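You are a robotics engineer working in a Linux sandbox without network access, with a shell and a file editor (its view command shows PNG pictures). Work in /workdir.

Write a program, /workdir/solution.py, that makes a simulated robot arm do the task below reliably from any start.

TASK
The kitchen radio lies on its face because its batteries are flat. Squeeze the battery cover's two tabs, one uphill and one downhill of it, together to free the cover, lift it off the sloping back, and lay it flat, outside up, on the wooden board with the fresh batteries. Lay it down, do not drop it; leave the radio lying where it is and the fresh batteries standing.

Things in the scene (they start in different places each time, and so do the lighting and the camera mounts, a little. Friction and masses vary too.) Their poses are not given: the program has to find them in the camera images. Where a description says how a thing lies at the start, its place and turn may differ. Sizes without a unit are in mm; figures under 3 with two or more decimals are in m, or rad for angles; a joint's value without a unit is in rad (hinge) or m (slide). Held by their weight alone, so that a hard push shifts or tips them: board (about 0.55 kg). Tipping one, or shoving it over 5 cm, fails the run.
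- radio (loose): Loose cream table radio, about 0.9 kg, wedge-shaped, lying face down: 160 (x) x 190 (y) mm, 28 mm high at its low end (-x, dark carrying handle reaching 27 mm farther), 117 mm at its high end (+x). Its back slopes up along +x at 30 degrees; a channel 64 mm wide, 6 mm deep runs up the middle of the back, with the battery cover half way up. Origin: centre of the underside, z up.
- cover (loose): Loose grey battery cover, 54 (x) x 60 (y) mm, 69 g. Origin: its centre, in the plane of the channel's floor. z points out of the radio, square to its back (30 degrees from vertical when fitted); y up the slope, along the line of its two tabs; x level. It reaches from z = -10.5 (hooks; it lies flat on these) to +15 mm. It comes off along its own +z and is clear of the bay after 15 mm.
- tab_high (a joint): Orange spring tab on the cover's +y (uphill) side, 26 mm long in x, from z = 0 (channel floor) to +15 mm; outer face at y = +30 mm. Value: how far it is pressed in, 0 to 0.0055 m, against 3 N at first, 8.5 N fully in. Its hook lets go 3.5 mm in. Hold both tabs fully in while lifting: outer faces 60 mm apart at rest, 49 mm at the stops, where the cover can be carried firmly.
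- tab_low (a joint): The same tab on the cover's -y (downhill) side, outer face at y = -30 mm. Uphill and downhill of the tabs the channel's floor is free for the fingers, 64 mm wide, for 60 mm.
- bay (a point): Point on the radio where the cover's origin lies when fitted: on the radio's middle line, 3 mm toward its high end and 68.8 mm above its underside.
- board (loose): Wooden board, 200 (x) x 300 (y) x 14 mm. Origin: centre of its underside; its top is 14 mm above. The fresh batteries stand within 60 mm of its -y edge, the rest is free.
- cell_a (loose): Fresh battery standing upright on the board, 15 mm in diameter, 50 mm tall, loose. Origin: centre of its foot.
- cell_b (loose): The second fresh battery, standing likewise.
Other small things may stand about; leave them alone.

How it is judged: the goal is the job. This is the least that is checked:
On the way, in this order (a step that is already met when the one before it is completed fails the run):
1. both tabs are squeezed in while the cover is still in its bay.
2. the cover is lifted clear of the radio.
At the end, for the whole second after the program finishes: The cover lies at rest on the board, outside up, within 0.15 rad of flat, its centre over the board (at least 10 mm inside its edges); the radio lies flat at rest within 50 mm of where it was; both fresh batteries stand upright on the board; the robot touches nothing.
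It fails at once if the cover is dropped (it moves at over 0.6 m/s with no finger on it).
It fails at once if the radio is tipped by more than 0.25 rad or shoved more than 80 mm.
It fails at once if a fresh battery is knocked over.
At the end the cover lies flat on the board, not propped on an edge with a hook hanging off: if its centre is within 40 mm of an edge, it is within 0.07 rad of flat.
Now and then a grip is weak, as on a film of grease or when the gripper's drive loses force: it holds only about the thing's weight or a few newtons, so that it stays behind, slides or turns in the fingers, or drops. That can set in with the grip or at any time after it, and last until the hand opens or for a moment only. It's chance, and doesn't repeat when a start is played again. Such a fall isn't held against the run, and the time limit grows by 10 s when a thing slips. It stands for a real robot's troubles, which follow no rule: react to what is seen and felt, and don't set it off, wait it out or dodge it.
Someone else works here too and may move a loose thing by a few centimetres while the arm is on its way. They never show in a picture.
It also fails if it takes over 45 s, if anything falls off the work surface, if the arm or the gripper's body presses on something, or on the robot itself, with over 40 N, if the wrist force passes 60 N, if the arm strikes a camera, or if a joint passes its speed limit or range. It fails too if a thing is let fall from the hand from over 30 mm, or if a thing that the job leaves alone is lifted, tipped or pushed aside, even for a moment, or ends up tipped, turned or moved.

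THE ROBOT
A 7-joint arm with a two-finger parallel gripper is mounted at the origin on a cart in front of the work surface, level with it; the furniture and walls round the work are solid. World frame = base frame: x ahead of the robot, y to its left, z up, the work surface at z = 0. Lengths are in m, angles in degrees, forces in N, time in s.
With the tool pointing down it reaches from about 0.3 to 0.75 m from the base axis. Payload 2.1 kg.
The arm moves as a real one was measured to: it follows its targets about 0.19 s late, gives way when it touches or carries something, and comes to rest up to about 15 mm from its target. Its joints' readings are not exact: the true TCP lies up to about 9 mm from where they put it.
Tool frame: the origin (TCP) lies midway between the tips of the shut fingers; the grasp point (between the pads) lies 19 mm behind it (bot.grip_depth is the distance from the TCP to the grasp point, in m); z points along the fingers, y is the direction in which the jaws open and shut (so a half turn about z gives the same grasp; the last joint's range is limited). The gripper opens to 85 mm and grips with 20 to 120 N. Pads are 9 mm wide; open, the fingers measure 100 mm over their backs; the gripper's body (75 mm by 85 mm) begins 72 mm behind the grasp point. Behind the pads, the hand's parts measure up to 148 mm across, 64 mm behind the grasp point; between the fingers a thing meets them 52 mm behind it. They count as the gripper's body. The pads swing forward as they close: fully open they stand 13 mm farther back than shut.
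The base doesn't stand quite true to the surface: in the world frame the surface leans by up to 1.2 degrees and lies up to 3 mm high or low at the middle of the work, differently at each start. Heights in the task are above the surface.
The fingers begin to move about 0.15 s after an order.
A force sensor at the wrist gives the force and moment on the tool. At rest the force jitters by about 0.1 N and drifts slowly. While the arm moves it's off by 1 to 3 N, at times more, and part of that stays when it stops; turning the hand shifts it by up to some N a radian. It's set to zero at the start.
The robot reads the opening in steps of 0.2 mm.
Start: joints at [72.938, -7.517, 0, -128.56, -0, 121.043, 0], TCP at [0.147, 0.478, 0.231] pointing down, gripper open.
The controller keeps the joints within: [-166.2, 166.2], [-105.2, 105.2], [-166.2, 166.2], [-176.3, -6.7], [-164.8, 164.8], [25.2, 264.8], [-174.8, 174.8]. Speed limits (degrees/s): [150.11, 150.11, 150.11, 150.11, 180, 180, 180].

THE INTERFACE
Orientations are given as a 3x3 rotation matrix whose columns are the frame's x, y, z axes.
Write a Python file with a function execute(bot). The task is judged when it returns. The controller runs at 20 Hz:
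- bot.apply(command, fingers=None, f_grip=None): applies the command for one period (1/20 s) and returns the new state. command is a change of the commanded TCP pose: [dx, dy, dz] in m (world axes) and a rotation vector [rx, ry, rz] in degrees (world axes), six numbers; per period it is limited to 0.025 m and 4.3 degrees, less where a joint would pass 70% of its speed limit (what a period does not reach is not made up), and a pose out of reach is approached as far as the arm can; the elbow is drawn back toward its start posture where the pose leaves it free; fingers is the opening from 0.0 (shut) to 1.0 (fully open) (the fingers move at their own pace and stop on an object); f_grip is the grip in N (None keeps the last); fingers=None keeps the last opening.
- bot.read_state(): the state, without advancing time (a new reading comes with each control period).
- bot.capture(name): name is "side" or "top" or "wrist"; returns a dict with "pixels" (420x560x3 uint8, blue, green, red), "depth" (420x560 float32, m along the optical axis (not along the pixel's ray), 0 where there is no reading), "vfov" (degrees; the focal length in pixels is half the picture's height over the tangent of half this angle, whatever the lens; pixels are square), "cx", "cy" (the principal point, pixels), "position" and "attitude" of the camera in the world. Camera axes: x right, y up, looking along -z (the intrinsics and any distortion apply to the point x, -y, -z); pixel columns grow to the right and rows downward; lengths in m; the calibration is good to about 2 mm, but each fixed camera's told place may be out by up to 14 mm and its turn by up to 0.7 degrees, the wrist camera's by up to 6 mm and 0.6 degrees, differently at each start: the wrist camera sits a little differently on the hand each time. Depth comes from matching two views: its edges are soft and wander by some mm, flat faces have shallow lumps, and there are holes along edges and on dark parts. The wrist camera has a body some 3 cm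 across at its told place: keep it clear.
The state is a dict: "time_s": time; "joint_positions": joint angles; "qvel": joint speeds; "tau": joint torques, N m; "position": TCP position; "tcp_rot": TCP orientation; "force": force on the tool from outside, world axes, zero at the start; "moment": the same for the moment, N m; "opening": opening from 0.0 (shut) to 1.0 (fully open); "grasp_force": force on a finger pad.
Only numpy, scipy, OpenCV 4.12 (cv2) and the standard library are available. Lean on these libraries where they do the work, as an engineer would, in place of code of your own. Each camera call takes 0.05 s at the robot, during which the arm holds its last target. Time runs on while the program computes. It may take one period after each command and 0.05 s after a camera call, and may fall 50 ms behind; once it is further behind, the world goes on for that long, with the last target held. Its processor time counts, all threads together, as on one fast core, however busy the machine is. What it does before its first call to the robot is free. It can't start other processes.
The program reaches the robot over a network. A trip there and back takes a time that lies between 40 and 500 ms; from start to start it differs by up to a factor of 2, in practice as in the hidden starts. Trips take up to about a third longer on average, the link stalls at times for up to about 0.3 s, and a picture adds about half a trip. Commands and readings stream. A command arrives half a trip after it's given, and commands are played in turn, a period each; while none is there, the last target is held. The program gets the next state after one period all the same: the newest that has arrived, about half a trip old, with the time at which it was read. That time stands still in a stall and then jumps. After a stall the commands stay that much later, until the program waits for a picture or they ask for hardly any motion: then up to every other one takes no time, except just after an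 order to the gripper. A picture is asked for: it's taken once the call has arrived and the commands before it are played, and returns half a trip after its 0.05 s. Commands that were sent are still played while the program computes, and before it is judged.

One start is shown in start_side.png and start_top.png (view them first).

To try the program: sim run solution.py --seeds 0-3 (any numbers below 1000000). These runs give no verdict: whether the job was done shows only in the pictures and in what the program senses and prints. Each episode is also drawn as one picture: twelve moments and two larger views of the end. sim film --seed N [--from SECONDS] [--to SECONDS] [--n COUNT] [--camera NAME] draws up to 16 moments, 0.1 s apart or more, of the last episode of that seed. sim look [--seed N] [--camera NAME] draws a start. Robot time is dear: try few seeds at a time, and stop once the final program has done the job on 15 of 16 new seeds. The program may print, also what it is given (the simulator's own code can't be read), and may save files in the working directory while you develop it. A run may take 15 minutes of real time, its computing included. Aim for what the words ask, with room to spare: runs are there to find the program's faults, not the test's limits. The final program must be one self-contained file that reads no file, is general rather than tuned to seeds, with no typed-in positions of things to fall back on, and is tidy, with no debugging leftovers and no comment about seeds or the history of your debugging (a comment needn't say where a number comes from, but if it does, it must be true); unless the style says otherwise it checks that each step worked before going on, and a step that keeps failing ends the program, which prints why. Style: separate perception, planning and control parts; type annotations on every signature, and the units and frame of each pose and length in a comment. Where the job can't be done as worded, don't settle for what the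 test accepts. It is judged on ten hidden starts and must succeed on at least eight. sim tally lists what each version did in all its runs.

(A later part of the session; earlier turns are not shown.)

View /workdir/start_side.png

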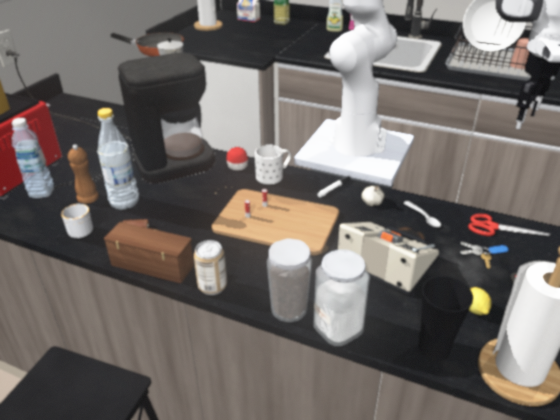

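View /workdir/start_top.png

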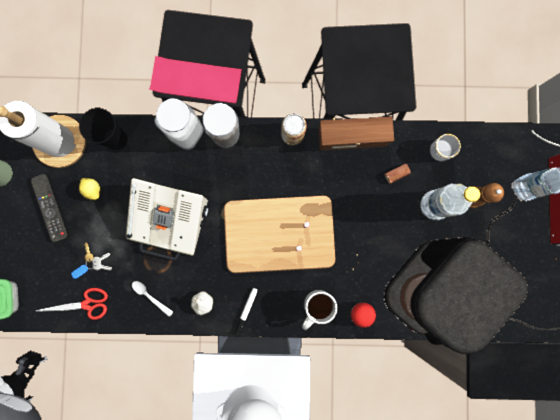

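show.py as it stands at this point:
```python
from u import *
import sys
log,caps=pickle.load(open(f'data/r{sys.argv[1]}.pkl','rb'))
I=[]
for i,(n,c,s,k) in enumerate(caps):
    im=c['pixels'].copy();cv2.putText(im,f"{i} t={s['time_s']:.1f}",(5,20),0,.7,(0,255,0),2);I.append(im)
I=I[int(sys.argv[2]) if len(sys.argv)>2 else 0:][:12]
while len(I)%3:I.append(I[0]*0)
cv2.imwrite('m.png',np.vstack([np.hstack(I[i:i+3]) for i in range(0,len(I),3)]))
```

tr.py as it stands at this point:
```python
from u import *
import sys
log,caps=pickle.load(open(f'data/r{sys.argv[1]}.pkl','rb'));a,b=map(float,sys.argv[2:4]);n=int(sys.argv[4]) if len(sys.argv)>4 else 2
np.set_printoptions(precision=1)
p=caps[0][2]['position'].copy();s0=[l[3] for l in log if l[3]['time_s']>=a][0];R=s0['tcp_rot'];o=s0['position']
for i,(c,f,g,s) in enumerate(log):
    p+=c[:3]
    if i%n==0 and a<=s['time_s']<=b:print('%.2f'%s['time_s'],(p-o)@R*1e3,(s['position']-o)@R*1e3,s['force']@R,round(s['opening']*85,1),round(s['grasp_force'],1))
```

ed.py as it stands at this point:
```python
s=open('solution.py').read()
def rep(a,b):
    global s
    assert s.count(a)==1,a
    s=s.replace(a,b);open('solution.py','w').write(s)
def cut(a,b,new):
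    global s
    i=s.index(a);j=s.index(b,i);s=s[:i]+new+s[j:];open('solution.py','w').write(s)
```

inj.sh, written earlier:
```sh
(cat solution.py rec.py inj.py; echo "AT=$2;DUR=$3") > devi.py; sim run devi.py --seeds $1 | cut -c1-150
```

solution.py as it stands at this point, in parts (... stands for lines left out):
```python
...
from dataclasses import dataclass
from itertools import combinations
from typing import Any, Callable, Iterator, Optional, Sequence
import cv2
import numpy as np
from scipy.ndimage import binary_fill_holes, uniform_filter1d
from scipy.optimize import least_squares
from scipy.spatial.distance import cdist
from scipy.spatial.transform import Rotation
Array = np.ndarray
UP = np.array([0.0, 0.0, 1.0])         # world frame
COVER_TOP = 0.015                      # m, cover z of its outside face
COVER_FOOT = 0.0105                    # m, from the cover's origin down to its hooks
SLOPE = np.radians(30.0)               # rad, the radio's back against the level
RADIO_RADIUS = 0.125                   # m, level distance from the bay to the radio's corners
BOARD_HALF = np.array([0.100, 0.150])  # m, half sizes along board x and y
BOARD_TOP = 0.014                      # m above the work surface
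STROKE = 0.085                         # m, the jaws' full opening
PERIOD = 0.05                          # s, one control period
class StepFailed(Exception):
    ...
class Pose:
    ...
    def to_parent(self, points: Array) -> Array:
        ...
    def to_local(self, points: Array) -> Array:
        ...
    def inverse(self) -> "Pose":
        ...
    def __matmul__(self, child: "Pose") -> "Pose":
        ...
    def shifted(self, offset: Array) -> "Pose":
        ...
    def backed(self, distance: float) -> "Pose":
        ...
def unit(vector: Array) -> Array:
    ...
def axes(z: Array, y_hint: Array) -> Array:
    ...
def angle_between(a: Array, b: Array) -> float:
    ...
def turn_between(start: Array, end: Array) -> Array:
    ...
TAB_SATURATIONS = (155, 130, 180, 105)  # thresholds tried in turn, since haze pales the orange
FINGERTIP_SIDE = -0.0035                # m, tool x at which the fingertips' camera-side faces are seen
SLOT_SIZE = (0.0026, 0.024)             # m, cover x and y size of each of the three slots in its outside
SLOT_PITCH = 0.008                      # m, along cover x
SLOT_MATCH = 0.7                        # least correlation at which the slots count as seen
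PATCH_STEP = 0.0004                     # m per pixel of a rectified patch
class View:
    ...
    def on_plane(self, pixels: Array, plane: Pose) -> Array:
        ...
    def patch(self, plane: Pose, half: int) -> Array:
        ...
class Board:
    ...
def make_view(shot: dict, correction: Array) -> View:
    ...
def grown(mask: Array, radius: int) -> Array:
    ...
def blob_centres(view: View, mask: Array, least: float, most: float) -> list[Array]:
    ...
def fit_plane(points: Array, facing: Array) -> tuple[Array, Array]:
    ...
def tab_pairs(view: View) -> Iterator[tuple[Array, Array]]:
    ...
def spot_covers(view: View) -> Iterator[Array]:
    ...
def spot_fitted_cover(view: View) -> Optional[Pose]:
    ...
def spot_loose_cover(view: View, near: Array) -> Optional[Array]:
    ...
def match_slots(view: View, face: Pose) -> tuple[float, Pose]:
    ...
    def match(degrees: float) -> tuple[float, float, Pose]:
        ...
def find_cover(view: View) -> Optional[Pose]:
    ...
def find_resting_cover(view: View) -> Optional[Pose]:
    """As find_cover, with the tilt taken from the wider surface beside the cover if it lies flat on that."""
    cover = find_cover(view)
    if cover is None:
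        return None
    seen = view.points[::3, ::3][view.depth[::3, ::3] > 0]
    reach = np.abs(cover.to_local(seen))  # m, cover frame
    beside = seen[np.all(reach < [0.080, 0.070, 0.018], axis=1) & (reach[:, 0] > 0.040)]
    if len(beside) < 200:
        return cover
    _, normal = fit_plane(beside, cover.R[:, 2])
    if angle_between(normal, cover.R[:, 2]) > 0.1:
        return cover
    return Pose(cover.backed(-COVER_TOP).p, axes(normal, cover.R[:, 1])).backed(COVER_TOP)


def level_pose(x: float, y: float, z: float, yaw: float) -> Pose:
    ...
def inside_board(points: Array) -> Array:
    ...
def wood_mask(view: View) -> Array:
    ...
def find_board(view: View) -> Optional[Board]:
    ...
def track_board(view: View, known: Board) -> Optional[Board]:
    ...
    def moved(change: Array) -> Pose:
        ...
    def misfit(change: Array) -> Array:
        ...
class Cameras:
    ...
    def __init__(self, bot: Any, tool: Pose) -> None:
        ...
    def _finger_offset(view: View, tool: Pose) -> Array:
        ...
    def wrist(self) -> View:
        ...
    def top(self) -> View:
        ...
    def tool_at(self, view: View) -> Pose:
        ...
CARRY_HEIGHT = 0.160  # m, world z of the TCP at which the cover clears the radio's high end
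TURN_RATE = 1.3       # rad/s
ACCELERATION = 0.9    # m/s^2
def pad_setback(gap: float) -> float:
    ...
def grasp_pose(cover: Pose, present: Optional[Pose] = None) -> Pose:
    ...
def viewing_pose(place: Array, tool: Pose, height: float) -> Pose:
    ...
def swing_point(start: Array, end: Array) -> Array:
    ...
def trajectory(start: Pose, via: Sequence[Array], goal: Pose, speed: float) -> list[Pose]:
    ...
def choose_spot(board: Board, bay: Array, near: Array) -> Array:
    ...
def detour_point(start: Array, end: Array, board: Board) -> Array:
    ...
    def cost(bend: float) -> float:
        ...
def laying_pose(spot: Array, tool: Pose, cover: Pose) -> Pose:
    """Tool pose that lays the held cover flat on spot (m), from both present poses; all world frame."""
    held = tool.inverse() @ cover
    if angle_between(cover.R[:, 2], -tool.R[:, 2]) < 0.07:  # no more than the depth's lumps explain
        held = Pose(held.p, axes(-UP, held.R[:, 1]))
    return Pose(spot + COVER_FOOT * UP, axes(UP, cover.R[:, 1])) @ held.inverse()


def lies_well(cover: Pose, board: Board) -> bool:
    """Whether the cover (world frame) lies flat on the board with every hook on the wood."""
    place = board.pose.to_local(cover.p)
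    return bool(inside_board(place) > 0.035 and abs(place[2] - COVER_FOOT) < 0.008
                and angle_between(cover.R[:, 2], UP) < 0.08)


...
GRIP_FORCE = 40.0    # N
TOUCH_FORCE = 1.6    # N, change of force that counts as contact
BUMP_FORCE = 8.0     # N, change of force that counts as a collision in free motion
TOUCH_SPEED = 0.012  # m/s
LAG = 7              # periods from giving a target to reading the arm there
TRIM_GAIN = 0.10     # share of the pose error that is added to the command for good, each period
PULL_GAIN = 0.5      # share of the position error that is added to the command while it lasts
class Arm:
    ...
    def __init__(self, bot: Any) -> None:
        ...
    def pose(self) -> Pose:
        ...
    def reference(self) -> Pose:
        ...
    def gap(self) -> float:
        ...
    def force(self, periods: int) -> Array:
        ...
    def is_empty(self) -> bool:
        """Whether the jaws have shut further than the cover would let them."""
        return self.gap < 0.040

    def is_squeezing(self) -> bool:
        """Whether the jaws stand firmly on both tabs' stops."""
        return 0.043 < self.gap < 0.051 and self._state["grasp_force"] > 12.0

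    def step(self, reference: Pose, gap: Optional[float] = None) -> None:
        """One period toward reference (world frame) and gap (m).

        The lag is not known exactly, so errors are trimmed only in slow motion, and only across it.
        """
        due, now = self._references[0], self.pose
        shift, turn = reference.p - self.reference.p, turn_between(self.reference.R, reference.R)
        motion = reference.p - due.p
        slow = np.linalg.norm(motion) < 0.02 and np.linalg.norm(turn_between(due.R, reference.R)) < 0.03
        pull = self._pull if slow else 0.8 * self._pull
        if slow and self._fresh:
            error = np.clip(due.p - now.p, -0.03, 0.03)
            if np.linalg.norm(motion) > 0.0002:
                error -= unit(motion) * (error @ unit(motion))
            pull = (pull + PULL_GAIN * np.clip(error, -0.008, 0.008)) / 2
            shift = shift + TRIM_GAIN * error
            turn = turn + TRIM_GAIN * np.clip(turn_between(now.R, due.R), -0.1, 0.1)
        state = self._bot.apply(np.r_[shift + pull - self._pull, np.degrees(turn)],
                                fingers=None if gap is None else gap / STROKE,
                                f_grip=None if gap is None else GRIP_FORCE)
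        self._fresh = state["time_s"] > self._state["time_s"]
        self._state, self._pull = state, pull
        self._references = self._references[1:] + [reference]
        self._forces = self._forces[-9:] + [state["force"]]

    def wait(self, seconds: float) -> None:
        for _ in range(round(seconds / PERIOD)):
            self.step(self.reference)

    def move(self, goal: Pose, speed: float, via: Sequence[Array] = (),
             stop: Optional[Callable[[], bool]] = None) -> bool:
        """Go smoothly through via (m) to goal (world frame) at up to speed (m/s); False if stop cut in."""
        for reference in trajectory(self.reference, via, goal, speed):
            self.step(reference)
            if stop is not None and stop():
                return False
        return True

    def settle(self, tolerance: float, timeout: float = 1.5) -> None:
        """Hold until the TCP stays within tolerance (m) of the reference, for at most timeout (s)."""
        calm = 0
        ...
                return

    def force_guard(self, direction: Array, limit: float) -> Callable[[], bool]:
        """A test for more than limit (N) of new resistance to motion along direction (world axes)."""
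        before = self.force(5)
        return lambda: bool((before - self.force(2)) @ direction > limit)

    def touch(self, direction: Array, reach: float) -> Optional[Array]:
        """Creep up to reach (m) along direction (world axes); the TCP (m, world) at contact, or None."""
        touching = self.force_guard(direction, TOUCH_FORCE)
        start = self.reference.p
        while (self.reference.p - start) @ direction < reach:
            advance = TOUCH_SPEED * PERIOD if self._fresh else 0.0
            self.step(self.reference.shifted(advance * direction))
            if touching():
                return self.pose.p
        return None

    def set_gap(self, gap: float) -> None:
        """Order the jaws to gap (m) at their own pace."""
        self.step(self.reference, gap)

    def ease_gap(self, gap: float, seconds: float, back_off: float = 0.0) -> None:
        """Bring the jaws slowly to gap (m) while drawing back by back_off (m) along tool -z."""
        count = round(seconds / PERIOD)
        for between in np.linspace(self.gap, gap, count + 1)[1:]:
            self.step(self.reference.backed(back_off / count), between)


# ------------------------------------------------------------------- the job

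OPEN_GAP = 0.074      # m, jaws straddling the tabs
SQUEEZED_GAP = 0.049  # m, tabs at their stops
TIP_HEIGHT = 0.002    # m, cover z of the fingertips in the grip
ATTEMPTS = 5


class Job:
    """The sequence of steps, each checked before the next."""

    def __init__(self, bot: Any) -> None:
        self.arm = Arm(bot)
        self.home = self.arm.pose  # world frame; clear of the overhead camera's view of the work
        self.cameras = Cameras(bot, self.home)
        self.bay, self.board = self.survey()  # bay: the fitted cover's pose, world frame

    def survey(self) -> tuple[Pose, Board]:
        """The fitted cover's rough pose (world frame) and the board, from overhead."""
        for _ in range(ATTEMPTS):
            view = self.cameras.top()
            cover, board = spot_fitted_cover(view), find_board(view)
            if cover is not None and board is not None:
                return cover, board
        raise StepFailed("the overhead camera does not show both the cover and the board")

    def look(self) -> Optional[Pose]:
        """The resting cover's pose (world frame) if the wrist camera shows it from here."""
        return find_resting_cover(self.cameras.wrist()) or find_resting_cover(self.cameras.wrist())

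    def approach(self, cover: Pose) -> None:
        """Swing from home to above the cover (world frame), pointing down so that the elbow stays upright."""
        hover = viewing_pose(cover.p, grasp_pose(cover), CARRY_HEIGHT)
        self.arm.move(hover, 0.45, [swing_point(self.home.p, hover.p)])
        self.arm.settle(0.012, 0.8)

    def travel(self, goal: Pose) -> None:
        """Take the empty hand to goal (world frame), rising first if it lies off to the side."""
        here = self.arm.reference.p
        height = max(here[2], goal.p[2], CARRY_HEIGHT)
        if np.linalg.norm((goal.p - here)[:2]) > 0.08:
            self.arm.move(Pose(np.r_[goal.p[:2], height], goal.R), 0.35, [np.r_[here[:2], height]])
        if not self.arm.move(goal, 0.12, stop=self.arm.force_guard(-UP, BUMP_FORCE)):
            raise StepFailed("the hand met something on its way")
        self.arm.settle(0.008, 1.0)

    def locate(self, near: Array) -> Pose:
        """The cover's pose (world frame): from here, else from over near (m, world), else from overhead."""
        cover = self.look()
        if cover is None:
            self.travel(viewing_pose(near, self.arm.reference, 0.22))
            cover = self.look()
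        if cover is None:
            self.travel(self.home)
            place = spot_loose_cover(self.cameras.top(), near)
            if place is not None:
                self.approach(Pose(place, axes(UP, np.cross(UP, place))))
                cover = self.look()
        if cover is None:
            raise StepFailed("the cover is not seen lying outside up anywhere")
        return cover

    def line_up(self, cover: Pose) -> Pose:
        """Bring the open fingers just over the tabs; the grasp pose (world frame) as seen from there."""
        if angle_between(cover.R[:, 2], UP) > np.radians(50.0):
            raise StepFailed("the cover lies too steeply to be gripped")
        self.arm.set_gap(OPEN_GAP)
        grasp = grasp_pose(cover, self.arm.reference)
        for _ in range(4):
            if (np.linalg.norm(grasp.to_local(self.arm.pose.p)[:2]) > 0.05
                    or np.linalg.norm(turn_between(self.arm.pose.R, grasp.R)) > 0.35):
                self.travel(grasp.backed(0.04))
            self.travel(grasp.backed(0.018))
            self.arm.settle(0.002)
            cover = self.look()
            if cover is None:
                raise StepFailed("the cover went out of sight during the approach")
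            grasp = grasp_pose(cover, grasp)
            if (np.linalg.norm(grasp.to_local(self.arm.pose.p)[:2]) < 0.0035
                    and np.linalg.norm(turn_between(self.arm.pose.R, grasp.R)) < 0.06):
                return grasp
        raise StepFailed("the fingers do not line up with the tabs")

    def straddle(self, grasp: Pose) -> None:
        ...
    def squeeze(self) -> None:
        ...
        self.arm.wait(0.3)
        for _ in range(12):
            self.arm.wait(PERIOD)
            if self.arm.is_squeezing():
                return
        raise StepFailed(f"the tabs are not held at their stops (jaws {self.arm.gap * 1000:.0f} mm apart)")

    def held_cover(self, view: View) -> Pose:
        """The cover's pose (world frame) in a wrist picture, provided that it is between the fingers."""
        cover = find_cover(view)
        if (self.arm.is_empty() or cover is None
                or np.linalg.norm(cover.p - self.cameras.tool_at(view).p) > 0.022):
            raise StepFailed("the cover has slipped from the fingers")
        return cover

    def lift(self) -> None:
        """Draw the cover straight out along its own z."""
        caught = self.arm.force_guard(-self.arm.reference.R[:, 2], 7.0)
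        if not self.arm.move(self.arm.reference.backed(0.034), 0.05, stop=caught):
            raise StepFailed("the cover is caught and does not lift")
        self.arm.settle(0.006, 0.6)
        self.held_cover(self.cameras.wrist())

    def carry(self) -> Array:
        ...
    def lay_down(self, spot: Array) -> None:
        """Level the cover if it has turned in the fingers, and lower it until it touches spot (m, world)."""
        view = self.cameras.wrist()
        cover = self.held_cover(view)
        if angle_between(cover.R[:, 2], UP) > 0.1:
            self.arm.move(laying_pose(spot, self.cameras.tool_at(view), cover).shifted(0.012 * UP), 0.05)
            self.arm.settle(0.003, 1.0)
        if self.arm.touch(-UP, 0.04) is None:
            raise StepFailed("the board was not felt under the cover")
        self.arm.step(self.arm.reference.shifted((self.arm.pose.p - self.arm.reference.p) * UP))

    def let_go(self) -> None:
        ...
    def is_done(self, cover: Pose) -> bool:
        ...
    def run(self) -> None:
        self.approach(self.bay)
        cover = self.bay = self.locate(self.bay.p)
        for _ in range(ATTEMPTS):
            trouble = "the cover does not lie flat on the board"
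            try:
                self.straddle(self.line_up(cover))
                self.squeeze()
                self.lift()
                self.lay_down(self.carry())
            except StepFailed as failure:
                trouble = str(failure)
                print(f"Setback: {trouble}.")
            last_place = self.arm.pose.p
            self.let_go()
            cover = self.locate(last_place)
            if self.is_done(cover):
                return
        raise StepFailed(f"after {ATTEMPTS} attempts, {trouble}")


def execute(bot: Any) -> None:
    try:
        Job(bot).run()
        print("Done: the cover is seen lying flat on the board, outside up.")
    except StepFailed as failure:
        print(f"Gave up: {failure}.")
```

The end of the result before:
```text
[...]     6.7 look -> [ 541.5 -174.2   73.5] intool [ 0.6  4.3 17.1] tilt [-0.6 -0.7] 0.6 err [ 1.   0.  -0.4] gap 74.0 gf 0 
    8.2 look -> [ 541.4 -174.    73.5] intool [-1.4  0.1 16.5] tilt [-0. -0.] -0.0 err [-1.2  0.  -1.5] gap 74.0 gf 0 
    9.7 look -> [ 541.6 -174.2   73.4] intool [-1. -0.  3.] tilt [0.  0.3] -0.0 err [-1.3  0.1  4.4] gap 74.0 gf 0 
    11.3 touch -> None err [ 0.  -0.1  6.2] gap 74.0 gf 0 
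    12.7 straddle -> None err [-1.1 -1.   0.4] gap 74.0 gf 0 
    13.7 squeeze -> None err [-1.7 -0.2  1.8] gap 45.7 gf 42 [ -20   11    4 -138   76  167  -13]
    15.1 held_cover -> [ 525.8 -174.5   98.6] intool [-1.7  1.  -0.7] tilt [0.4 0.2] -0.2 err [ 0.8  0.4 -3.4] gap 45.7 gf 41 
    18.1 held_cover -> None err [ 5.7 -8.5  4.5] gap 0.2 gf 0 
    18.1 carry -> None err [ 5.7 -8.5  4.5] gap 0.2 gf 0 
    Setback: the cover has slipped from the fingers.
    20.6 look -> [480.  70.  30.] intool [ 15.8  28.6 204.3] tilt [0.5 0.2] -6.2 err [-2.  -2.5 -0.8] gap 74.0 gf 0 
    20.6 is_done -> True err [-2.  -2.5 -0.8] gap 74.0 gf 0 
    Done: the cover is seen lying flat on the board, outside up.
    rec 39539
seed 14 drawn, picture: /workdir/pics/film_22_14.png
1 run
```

```bash
cd /workdir; python3 show.py 44926 8; python3 tr.py 44926 30.3 33 3; sim film --seed 13 --from 16 --to 19 --n 8 --camera side
```

View /workdir/m.png

```text
30.43 [-0.8  8.5  0.8] [ 0.6  0.2 -0. ] [-0.3 -3.4  1.2] 74.0 0.0
30.57 [-1.   8.6 -0.4] [1.2 0.6 0. ] [-0.1 -3.3  1.1] 74.0 0.0
30.72 [-1.2  8.5 -1.1] [1.4 1.2 0.3] [ 0.  -3.3  1.2] 74.0 0.0
30.87 [-1.4  8.2 -1.6] [1.5 1.6 0.4] [-0.5 -3.2  1.2] 66.9 0.0
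31.02 [-1.5  8.4 -2.2] [ 1.5 -0.6  0. ] [ 0.2 -5.3 -5.6] 59.1 5.6
31.17 [-1.5 10.8 -2.2] [ 1.4 -4.  -1.5] [ 0.1 -4.9 -1.4] 52.6 7.8
31.32 [-1.6 14.3 -1.1] [ 1.5 -6.2 -2.8] [ 0.1 -5.1 -4.8] 45.9 40.3
31.48 [-1.7 17.   0.4] [ 1.6 -6.1 -2.8] [ 0.1 -6.5 -4.2] 45.9 40.1
31.62 [-1.8 19.2 -3.2] [ 1.6 -6.  -2.8] [ 0.2 -7.1 -4.3] 45.9 40.1
31.77 [-1.9 21.4 -8.1] [ 1.6 -6.  -2.8] [ 0.3 -8.  -4.1] 45.9 40.1
31.92 [ -2.   23.5 -14.5] [ 1.5 -5.9 -2.9] [ 0.7 -8.3 -3.2] 45.7 40.1
32.07 [ -2.1  25.6 -21.4] [ 1.4 -5.2 -3.3] [ 0.4 -8.4 -0.2] 45.7 40.4
32.23 [ -2.   26.1 -27.8] [ 1.  -0.7 -6.3] [ 0.4 -7.4  0.4] 45.7 40.5
32.38 [ -1.6  23.3 -32.5] [  0.5   6.3 -11. ] [-0.3 -5.9  3. ] 45.7 40.7
32.52 [ -1.2  17.8 -32.5] [  0.2  12.3 -15.8] [-0.4 -5.4  1.9] 45.7 40.8
32.67 [ -0.6  13.  -32.9] [  0.1  13.1 -20.7] [-0.2 -3.4  1.3] 45.7 40.8
32.82 [ -0.3   9.5 -37. ] [ -0.4  13.5 -23.4] [-0.6 -3.   1.6] 54.1 5.8
32.97 [  0.6   6.2 -39.5] [ -0.8  11.1 -24.4] [-0.4 -2.8  1.1] 62.5 0.0
picture: /workdir/pics/part_0_13.png
```

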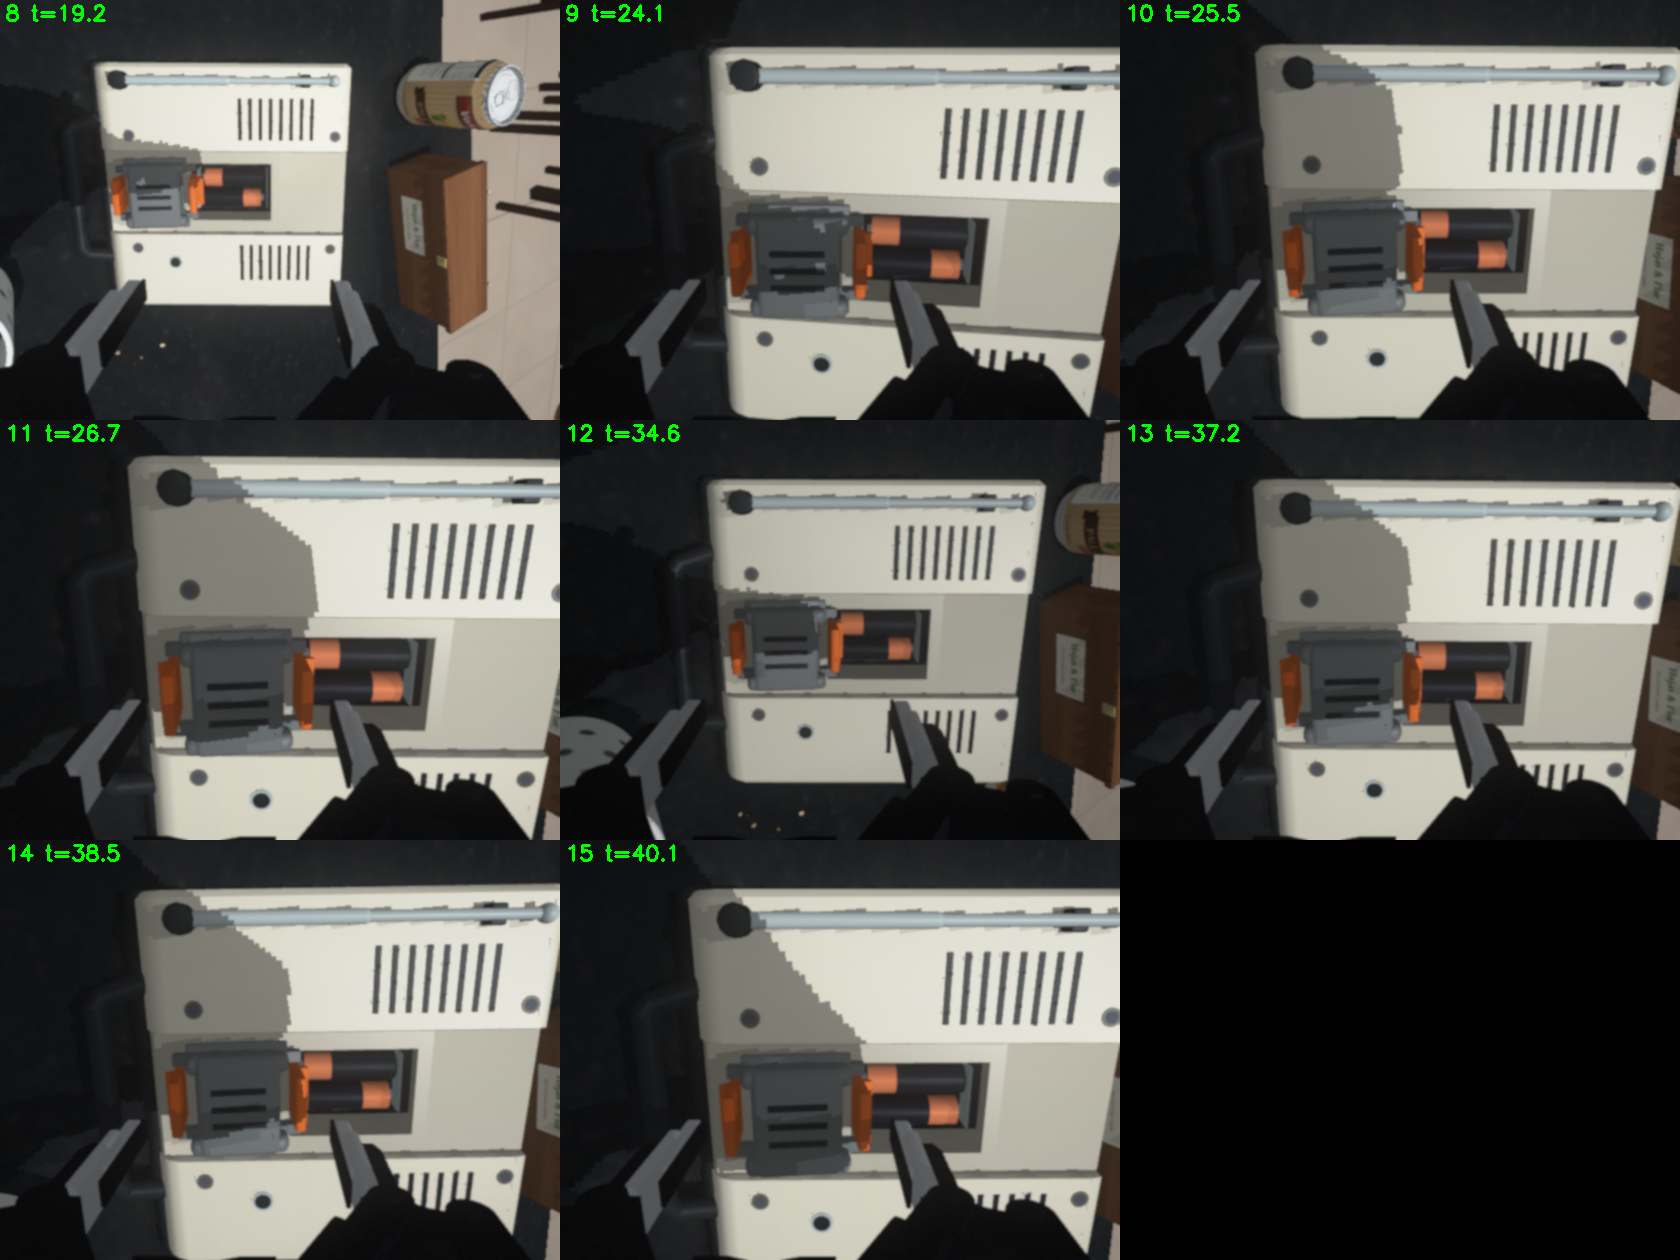

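```bash
cd /workdir; python3 - <<'E'
from ed import *
rep("if angle_between(normal, cover.R[:, 2]) > 0.1:","if angle_between(normal, cover.R[:, 2]) > 0.05:")
rep("def step(self, reference: Pose, gap: Optional[float] = None) -> None:","def step(self, reference: Pose, gap: Optional[float] = None, trim: bool = True) -> None:")
rep("if slow and self._fresh:","if trim and slow and self._fresh:")
cut("    def wait(self","    def move",'''    def wait(self, seconds: float) -> None:
        """Hold the command as it is, so that the arm yields to whatever it touches."""
        for _ in range(round(seconds / PERIOD)):
            self.step(self.reference, trim=False)

    def relax(self) -> None:
        """Take the place where contact has put the TCP as the reference."""
        self.step(Pose(self.pose.p, self.reference.R), trim=False)
        self._references = [self.reference] * LAG

''')
cut("    def touch(self","            advance =",'''    def touch(self, direction: Array, limit: Array) -> Optional[Array]:
        """Creep along direction, no further than limit; the TCP at contact, or None. All m, world frame."""
        touching = self.force_guard(direction, TOUCH_FORCE)
        while (self.pose.p - limit) @ direction < 0 and (self.reference.p - limit) @ direction < 0.015:
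''')
rep("self.step(self.reference, gap)","self.step(self.reference, gap, trim=False)")
rep("count), between)","count), between, trim=False)")
rep("# bay: the fitted cover's pose, world frame\n","# bay: the fitted cover's pose, world frame\n        self.depth_error = 0.0  # m along tool z by which things are nearer than the wrist camera shows\n")
cut("        for _ in range(4):\n            if (np","    def held_cover",'''        for _ in range(ATTEMPTS):
            close = self.is_lined_up(grasp, 0.02, 0.2)
            self.travel(grasp.backed(0.018 if close else 0.035))
            if close:
                self.arm.settle(0.002)
            cover = self.look()
            if cover is None:
                raise StepFailed("the cover went out of sight during the approach")
            grasp = grasp_pose(cover, grasp)
            if close and self.is_lined_up(grasp, 0.0035, 0.07):
                return grasp
        raise StepFailed("the fingers do not line up with the tabs")

    def is_lined_up(self, grasp: Pose, offset: float, turn: float) -> bool:
        """Whether the hand is within offset (m) of the z axis of grasp (world frame) and within turn (rad)."""
        return bool(np.linalg.norm(grasp.to_local(self.arm.pose.p)[:2]) < offset
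                    and np.linalg.norm(turn_between(self.arm.pose.R, grasp.R)) < turn)

    def straddle(self, grasp: Pose, fitted: bool) -> None:
        """Lower the fingers beside the tabs at grasp (world frame); if fitted, feel for the channel's floor."""
        inward = grasp.R[:, 2]
        on_floor = grasp.backed(-pad_setback(OPEN_GAP))  # world frame, fingertips at cover z = 0
        blocked = self.arm.force_guard(inward, 2.5)
        self.arm.move(on_floor.backed(self.depth_error + 0.005), 0.04, stop=blocked)
        self.arm.settle(0.003, 0.3)
        cover = self.look()
        if cover is not None:
            miss = grasp.to_local(cover.p) * [1, 1, 0]  # m, tool frame
            if np.linalg.norm(miss) > 0.006:
                raise StepFailed("the cover has moved from between the fingers")
            on_floor = on_floor.shifted(grasp.R @ miss)
        contact = self.arm.pose.p if blocked() else None
        if fitted and contact is None:
            contact = self.arm.touch(inward, on_floor.backed(-0.008).p)
        if contact is not None:
            early = -on_floor.to_local(contact)[2]
            if early > 0.009:
                raise StepFailed("the fingers met something on their way down beside the tabs")
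            if fitted:
                self.depth_error = early
        swing = pad_setback(OPEN_GAP) - pad_setback(SQUEEZED_GAP)
        self.arm.step(on_floor.backed(self.depth_error + swing))
        self.arm.settle(0.0018, 2.0)

    def squeeze(self) -> None:
        """Press both tabs to their stops, letting them centre the hand."""
        self.arm.ease_gap(SQUEEZED_GAP - 0.004, 0.6, TIP_HEIGHT)
        self.arm.set_gap(0.0)
        self.arm.wait(0.3)
        for _ in range(14):
            self.arm.wait(PERIOD)
            if self.arm.is_squeezing():
                self.arm.relax()
                return
        raise StepFailed(f"the tabs are not held at their stops (jaws {self.arm.gap * 1000:.0f} mm apart)")

''')
cut("    def lift(self","    def carry",'''    def pick(self, cover: Pose) -> None:
        """Grip the cover (world frame) by its tabs and lift it: square out of the bay, else straight up."""
        fitted = is_fitted(cover, self.bay)
        grasp = self.line_up(cover)
        self.straddle(grasp, fitted)
        outward = -grasp.R[:, 2] if fitted else UP
        caught = self.arm.force_guard(outward, 6.0)
        self.squeeze()
        if not self.arm.move(self.arm.reference.shifted(0.036 * outward), 0.05, stop=caught):
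            self.arm.relax()
            raise StepFailed("the cover is caught and does not lift")
        self.arm.settle(0.01, 0.6)
        self.held_cover(self.cameras.wrist())

''')
rep('''                self.straddle(self.line_up(cover))
                self.squeeze()
                self.lift()
''','''                self.pick(cover)
''')
rep("def lies_well",'''def is_fitted(cover: Pose, bay: Pose) -> bool:
    """Whether the cover has the height and tilt of bay, which a shifted radio keeps; both world frame."""
    return bool(abs(cover.p[2] - bay.p[2]) < 0.008 and abs(angle_between(cover.R[:, 2], UP) - SLOPE) < 0.12)


def lies_well''')
rep("self.arm.touch(-UP, 0.04) is None","self.arm.touch(-UP, spot - 0.008 * UP) is None")
rep("self.arm.step(self.arm.reference.shifted((self.arm.pose.p - self.arm.reference.p) * UP))","self.arm.relax()")
rep("TIP_HEIGHT = 0.002 ","TIP_HEIGHT = 0.003 ")
E
cat > inj.py <<'E'

_st={'n':None}
_sq=Job.squeeze
def _l(self):
    _sq(self)
    if _st['n'] is None:_st['n']=0
Job.squeeze=_l
_ap=_Rec.apply
def _a(s,c,fingers=None,f_grip=None):
    if _st['n'] is not None:
        _st['n']+=1
        if fingers is None and _st['n']==AT:fingers=.73
        if fingers is None and _st['n']==AT+DUR:fingers=0.
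    return _ap(s,c,fingers,f_grip)
_Rec.apply=_a
E
sh inj.sh 13 30 4; sh inj.sh 15 46 4;  sh inj.sh 16 56 4
```

```text
seed 13: ran (35.83 s, 0.16 s of it while the program computed)
  peaks (forces smoothed over 0.04 s; joint_speed as a share of its limit): {'wrist_N': 11.45, 'joint_speed': 0.69}
  printed:
    4.1 look -> [ 502.9 -142.4   75. ] intool [-4.9 -3.9 83.9] tilt [-1.7 29.5] -3.9 err [ -0.6 -10.   -1.1] gap 85.0 gf 0 
    5.7 look -> [ 498.8 -142.7   74.4] intool [-0.5  6.8 32.1] tilt [-0.9  2.8] 0.6 err [-1.4  4.7 -1.6] gap 74.0 gf 0 
    7.3 look -> [ 497.3 -142.8   73.7] intool [-1.2  1.8 17.7] tilt [ 0.5 -0.2] -0.5 err [-1.4  0.2 -0.1] gap 74.0 gf 0 
    8.8 look -> [ 497.  -142.8   73.5] intool [-0.5  0.8 -2.4] tilt [-0.   0.1] -0.2 err [-0.5  0.5  2.2] gap 74.0 gf 0 
    10.1 touch -> [ 503.5 -145.3   62.5] err [-1.6  0.1  5.4] gap 74.0 gf 4 
    11.5 straddle -> None err [-0.6 -0.  -0.9] gap 74.0 gf 0 
    12.6 squeeze -> None err [ 0.2  0.  -0. ] gap 46.1 gf 41 [  13    8  -19 -142  108  178  -16]
    13.9 held_cover -> [ 479.7 -137.   102.1] intool [-0.7  1.2 -7.1] tilt [-0.1 -0.5] 0.2 err [ 1.5 -0.3 -5.9] gap 46.1 gf 41 
    15.1 carry -> None err [ -3.5   0.2 -24.3] gap 33.8 gf 0 
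    Setback: the cover has slipped from the fingers on the way.
    17.1 look -> [ 450.4 -136.6   56.7] intool [  4.9  79.4 146.4] tilt [-0.6 -5. ] 0.4 err [ 0.9  0.7 -2.5] gap 74.0 gf 0 
    17.1 is_done -> False err [ 0.9  0.7 -2.5] gap 74.0 gf 0 
    19.6 look -> [ 448.4 -136.8   55.1] intool [ 1.7 -2.4 34. ] tilt [-0.2 -0.3] -0.9 err [ 1.1 -4.5 -1.7] gap 74.0 gf 0 
    20.5 look -> [ 448.9 -137.6   55.6] intool [ 1.7  0.2 17.5] tilt [-0.6  0.2] 0.8 err [ 0.9  0.8 -0.2] gap 74.0 gf 0 
    22.1 look -> [ 449.1 -137.7   56.5] intool [ 2.8 -1.3 -4.8] tilt [0.3 0.4] -0.7 err [ 2.7 -0.7  4. ] gap 74.0 gf 0 
    22.6 straddle -> None err [ 1.1 -0.6  0.2] gap 74.0 gf 0 
    23.7 squeeze -> None err [ 0. -0.  0.] gap 46.2 gf 40 [ 101   -9 -114 -161   29  193   51]
    25.0 held_cover -> [ 456.6 -145.9   93.1] intool [ 4.1  0.6 -6.9] tilt [-0.3 -1. ] 0.2 err [-1.2  1.5 -5.8] gap 46.1 gf 41 
    28.2 held_cover -> [502.  147.1 158. ] intool [-1.2 -3.8 -3.3] tilt [-0.  -1.6] -1.2 err [-3.6 -5.8 -5.3] gap 46.1 gf 41 
    30.6 carry -> [502.9 170.   22.7] err [ 0.1  1.7 -4.8] gap 46.1 gf 41 
    30.6 held_cover -> [504.2 169.4  40.8] intool [-0.   0.9 -4.7] tilt [ 0.  -0.6] 1.1 err [ 0.1  1.7 -4.8] gap 46.1 gf 41 
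    32.5 touch -> [501.4 168.3  27.5] err [-1.3 -2.   7. ] gap 46.1 gf 41 
    32.5 lay_down -> None err [0.1 0.3 0.1] gap 46.1 gf 41 [  14   16    4 -131   -2  148  116]
    34.2 look -> [502.7 168.7  32.2] intool [ 2.   5.7 55.9] tilt [ 0.3 -0.9] -1.4 err [2.3 5.9 0.5] gap 74.0 gf 0 
    34.2 is_done -> True err [2.3 5.9 0.5] gap 74.0 gf 0 
    Done: the cover is seen lying flat on the board, outside up.
    rec 44926
seed 13 drawn, picture: /workdir/pics/film_23_13.png
1 run
seed 15: ran (39.63 s, 0.31 s of it while the program computed)
  peaks (forces smoothed over 0.04 s; joint_speed as a share of its limit): {'wrist_N': 8.54, 'joint_speed': 0.67}
  printed:
    2.5 look -> [564.4 239.9  77.4] intool [-19.8  13.3  81.5] tilt [ -1.6 -29.5] 2.2 err [ 5.6  1.3 -1.5] gap 85.0 gf 0 
    4.2 look -> [558.  241.1  77.4] intool [-4.5 -7.4 29.5] tilt [0.4 0.4] -0.4 err [-4.  -1.9 -2.1] gap 74.0 gf 0 
    5.8 look -> [557.6 241.6  77.1] intool [ 1.7  0.3 17.7] tilt [-0.3 -0. ] -0.1 err [ 1.2  0.9 -0.4] gap 74.0 gf 0 
    7.2 look -> [557.5 240.8  77.1] intool [ 0.1 -0.1 -0.7] tilt [-0.1 -0.2] 1.3 err [ 0.9 -0.2  3.9] gap 74.0 gf 0 
    8.8 touch -> [564.7 240.1  65.4] err [-0.1 -0.3  4.7] gap 74.0 gf 2 
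    10.9 straddle -> None err [-1.5 -0.7 -1.2] gap 74.0 gf 0 
    11.9 squeeze -> None err [0.  0.  0.4] gap 46.1 gf 41 [  40   16  -16 -131  -61  163    8]
    13.4 held_cover -> [540.  242.9 106.8] intool [-3.6  1.1 -7.2] tilt [0.2 0.1] -0.2 err [-1.5 -0.5 -5. ] gap 46.1 gf 41 
    15.3 carry -> None err [-65.3  10.5   4.4] gap 36.3 gf 0 
    Setback: the cover has slipped from the fingers on the way.
    17.3 look -> None err [ 2.  -1.9  1. ] gap 74.0 gf 0 
    19.1 look -> [486.4 237.7  44.2] intool [ 37.8 -71.1 177.7] tilt [  6.4 -36.6] -6.6 err [ 2.2 -0.2  2.1] gap 74.0 gf 0 
    19.1 is_done -> False err [ 2.2 -0.2  2.1] gap 74.0 gf 0 
    22.7 look -> [478.6 242.6  43.1] intool [  3.4 -10.4  33.8] tilt [-1.   1.9] -2.3 err [ 0.3 -3.3  3.8] gap 74.0 gf 0 
    24.1 look -> [478.4 242.   43.2] intool [-1.2 -0.3 18.6] tilt [-0.1  0.1] 0.2 err [-0.5 -0.2  0.6] gap 74.0 gf 0 
    25.6 look -> [478.4 241.6  43.2] intool [-0.8  0.2 -7.6] tilt [-0.1 -0.2] 0.5 err [-0.5  0.2  1.1] gap 74.0 gf 0 
    25.9 straddle -> None err [-1.5  0.3 -0.2] gap 74.0 gf 0 
    27.0 squeeze -> None err [-0. -0.  0.] gap 45.9 gf 41 [  39   15   -3 -137  -81  148   28]
    28.7 held_cover -> [481.9 243.6  72.9] intool [-3.9  2.2 -4.6] tilt [ 1.3 -0.9] -0.7 err [-1.8  6.  -7.2] gap 45.7 gf 41 
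    31.4 held_cover -> [469.5  -6.7 165.3] intool [-6.9  1.8 -1.4] tilt [ 0.9 -0.3] -0.9 err [2.6 6.8 3.8] gap 45.7 gf 41 
    33.3 carry -> [481.9 -28.7  17.8] err [0.6 0.6 1.3] gap 45.7 gf 41 
    33.3 held_cover -> [482.1 -28.9  41.6] intool [-2.2  1.9 -1.3] tilt [ 0.8 -1.2] -0.3 err [0.6 0.6 1.3] gap 45.7 gf 41 
    35.5 touch -> [481.2 -24.6  27.3] err [-1.5 -0.   8.1] gap 45.7 gf 41 
    35.5 lay_down -> None err [-0.  -0.2  0. ] gap 45.7 gf 41 [   5   11   -7 -141    4  152  -91]
    37.7 look -> [483.2 -26.8  28.8] intool [-3.8 -5.1 57.6] tilt [-0.8  0.2] 0.1 err [-1.3 -6.2 -0.9] gap 74.0 gf 0 
    37.7 is_done -> True err [-1.3 -6.2 -0.9] gap 74.0 gf 0 
    Done: the cover is seen lying flat on the board, outside up.
    rec 41248
seed 15 drawn, picture: /workdir/pics/film_24_15.png
1 run
seed 16: ran (19.97 s, 0.1 s of it while the program computed)
  peaks (forces smoothed over 0.04 s; joint_speed as a share of its limit): {'wrist_N': 3.81, 'joint_speed': 0.68}
  printed:
    4.2 look -> [ 543.8 -217.3   78.2] intool [-23.4 -20.4  79.9] tilt [-0.8 29.8] 0.2 err [-0.1 -9.7 -1.6] gap 85.0 gf 0 
    5.8 look -> [ 540.7 -217.1   77.7] intool [-0.7  5.5 30.5] tilt [-1.3  1.8] 0.5 err [-1.   3.8 -3.5] gap 74.0 gf 0 
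    7.3 look -> [ 540.2 -216.7   77.4] intool [-0.3  0.3 16.8] tilt [ 0. -0.] -0.5 err [ 0.  -0.3 -1.1] gap 74.0 gf 0 
    8.7 look -> [ 539.9 -216.6   77.3] intool [-0.2 -0.  -2.5] tilt [-0.1 -0. ] 0.3 err [-0.2 -0.3  2.1] gap 74.0 gf 0 
    10.0 touch -> [ 546.6 -217.7   66.7] err [-0.1  0.2  4. ] gap 74.0 gf 4 
    11.5 straddle -> None err [-1.3 -0.2 -0.9] gap 74.0 gf 0 
    12.5 squeeze -> None err [0. 0. 0.] gap 46.1 gf 41 [ -19   13    4 -136   83  177   -3]
    13.9 held_cover -> [ 522.3 -213.8  106.2] intool [-2.4  1.5 -7.1] tilt [ 0.3 -0. ] -0.4 err [-0.8  0.7 -5.9] gap 46.1 gf 41 
    16.2 carry -> None err [-16.9  -5.    6. ] gap 37.5 gf 0 
    Setback: the cover has slipped from the fingers on the way.
    18.3 look -> [489.2  10.   32.1] intool [ 28.3   2.6 203.1] tilt [-1.1  0.7] -10.9 err [3.  1.6 0.4] gap 74.0 gf 0 
    18.3 is_done -> True err [3.  1.6 0.4] gap 74.0 gf 0 
    Done: the cover is seen lying flat on the board, outside up.
    rec 40541
seed 16 drawn, picture: /workdir/pics/film_25_16.png
1 run
```

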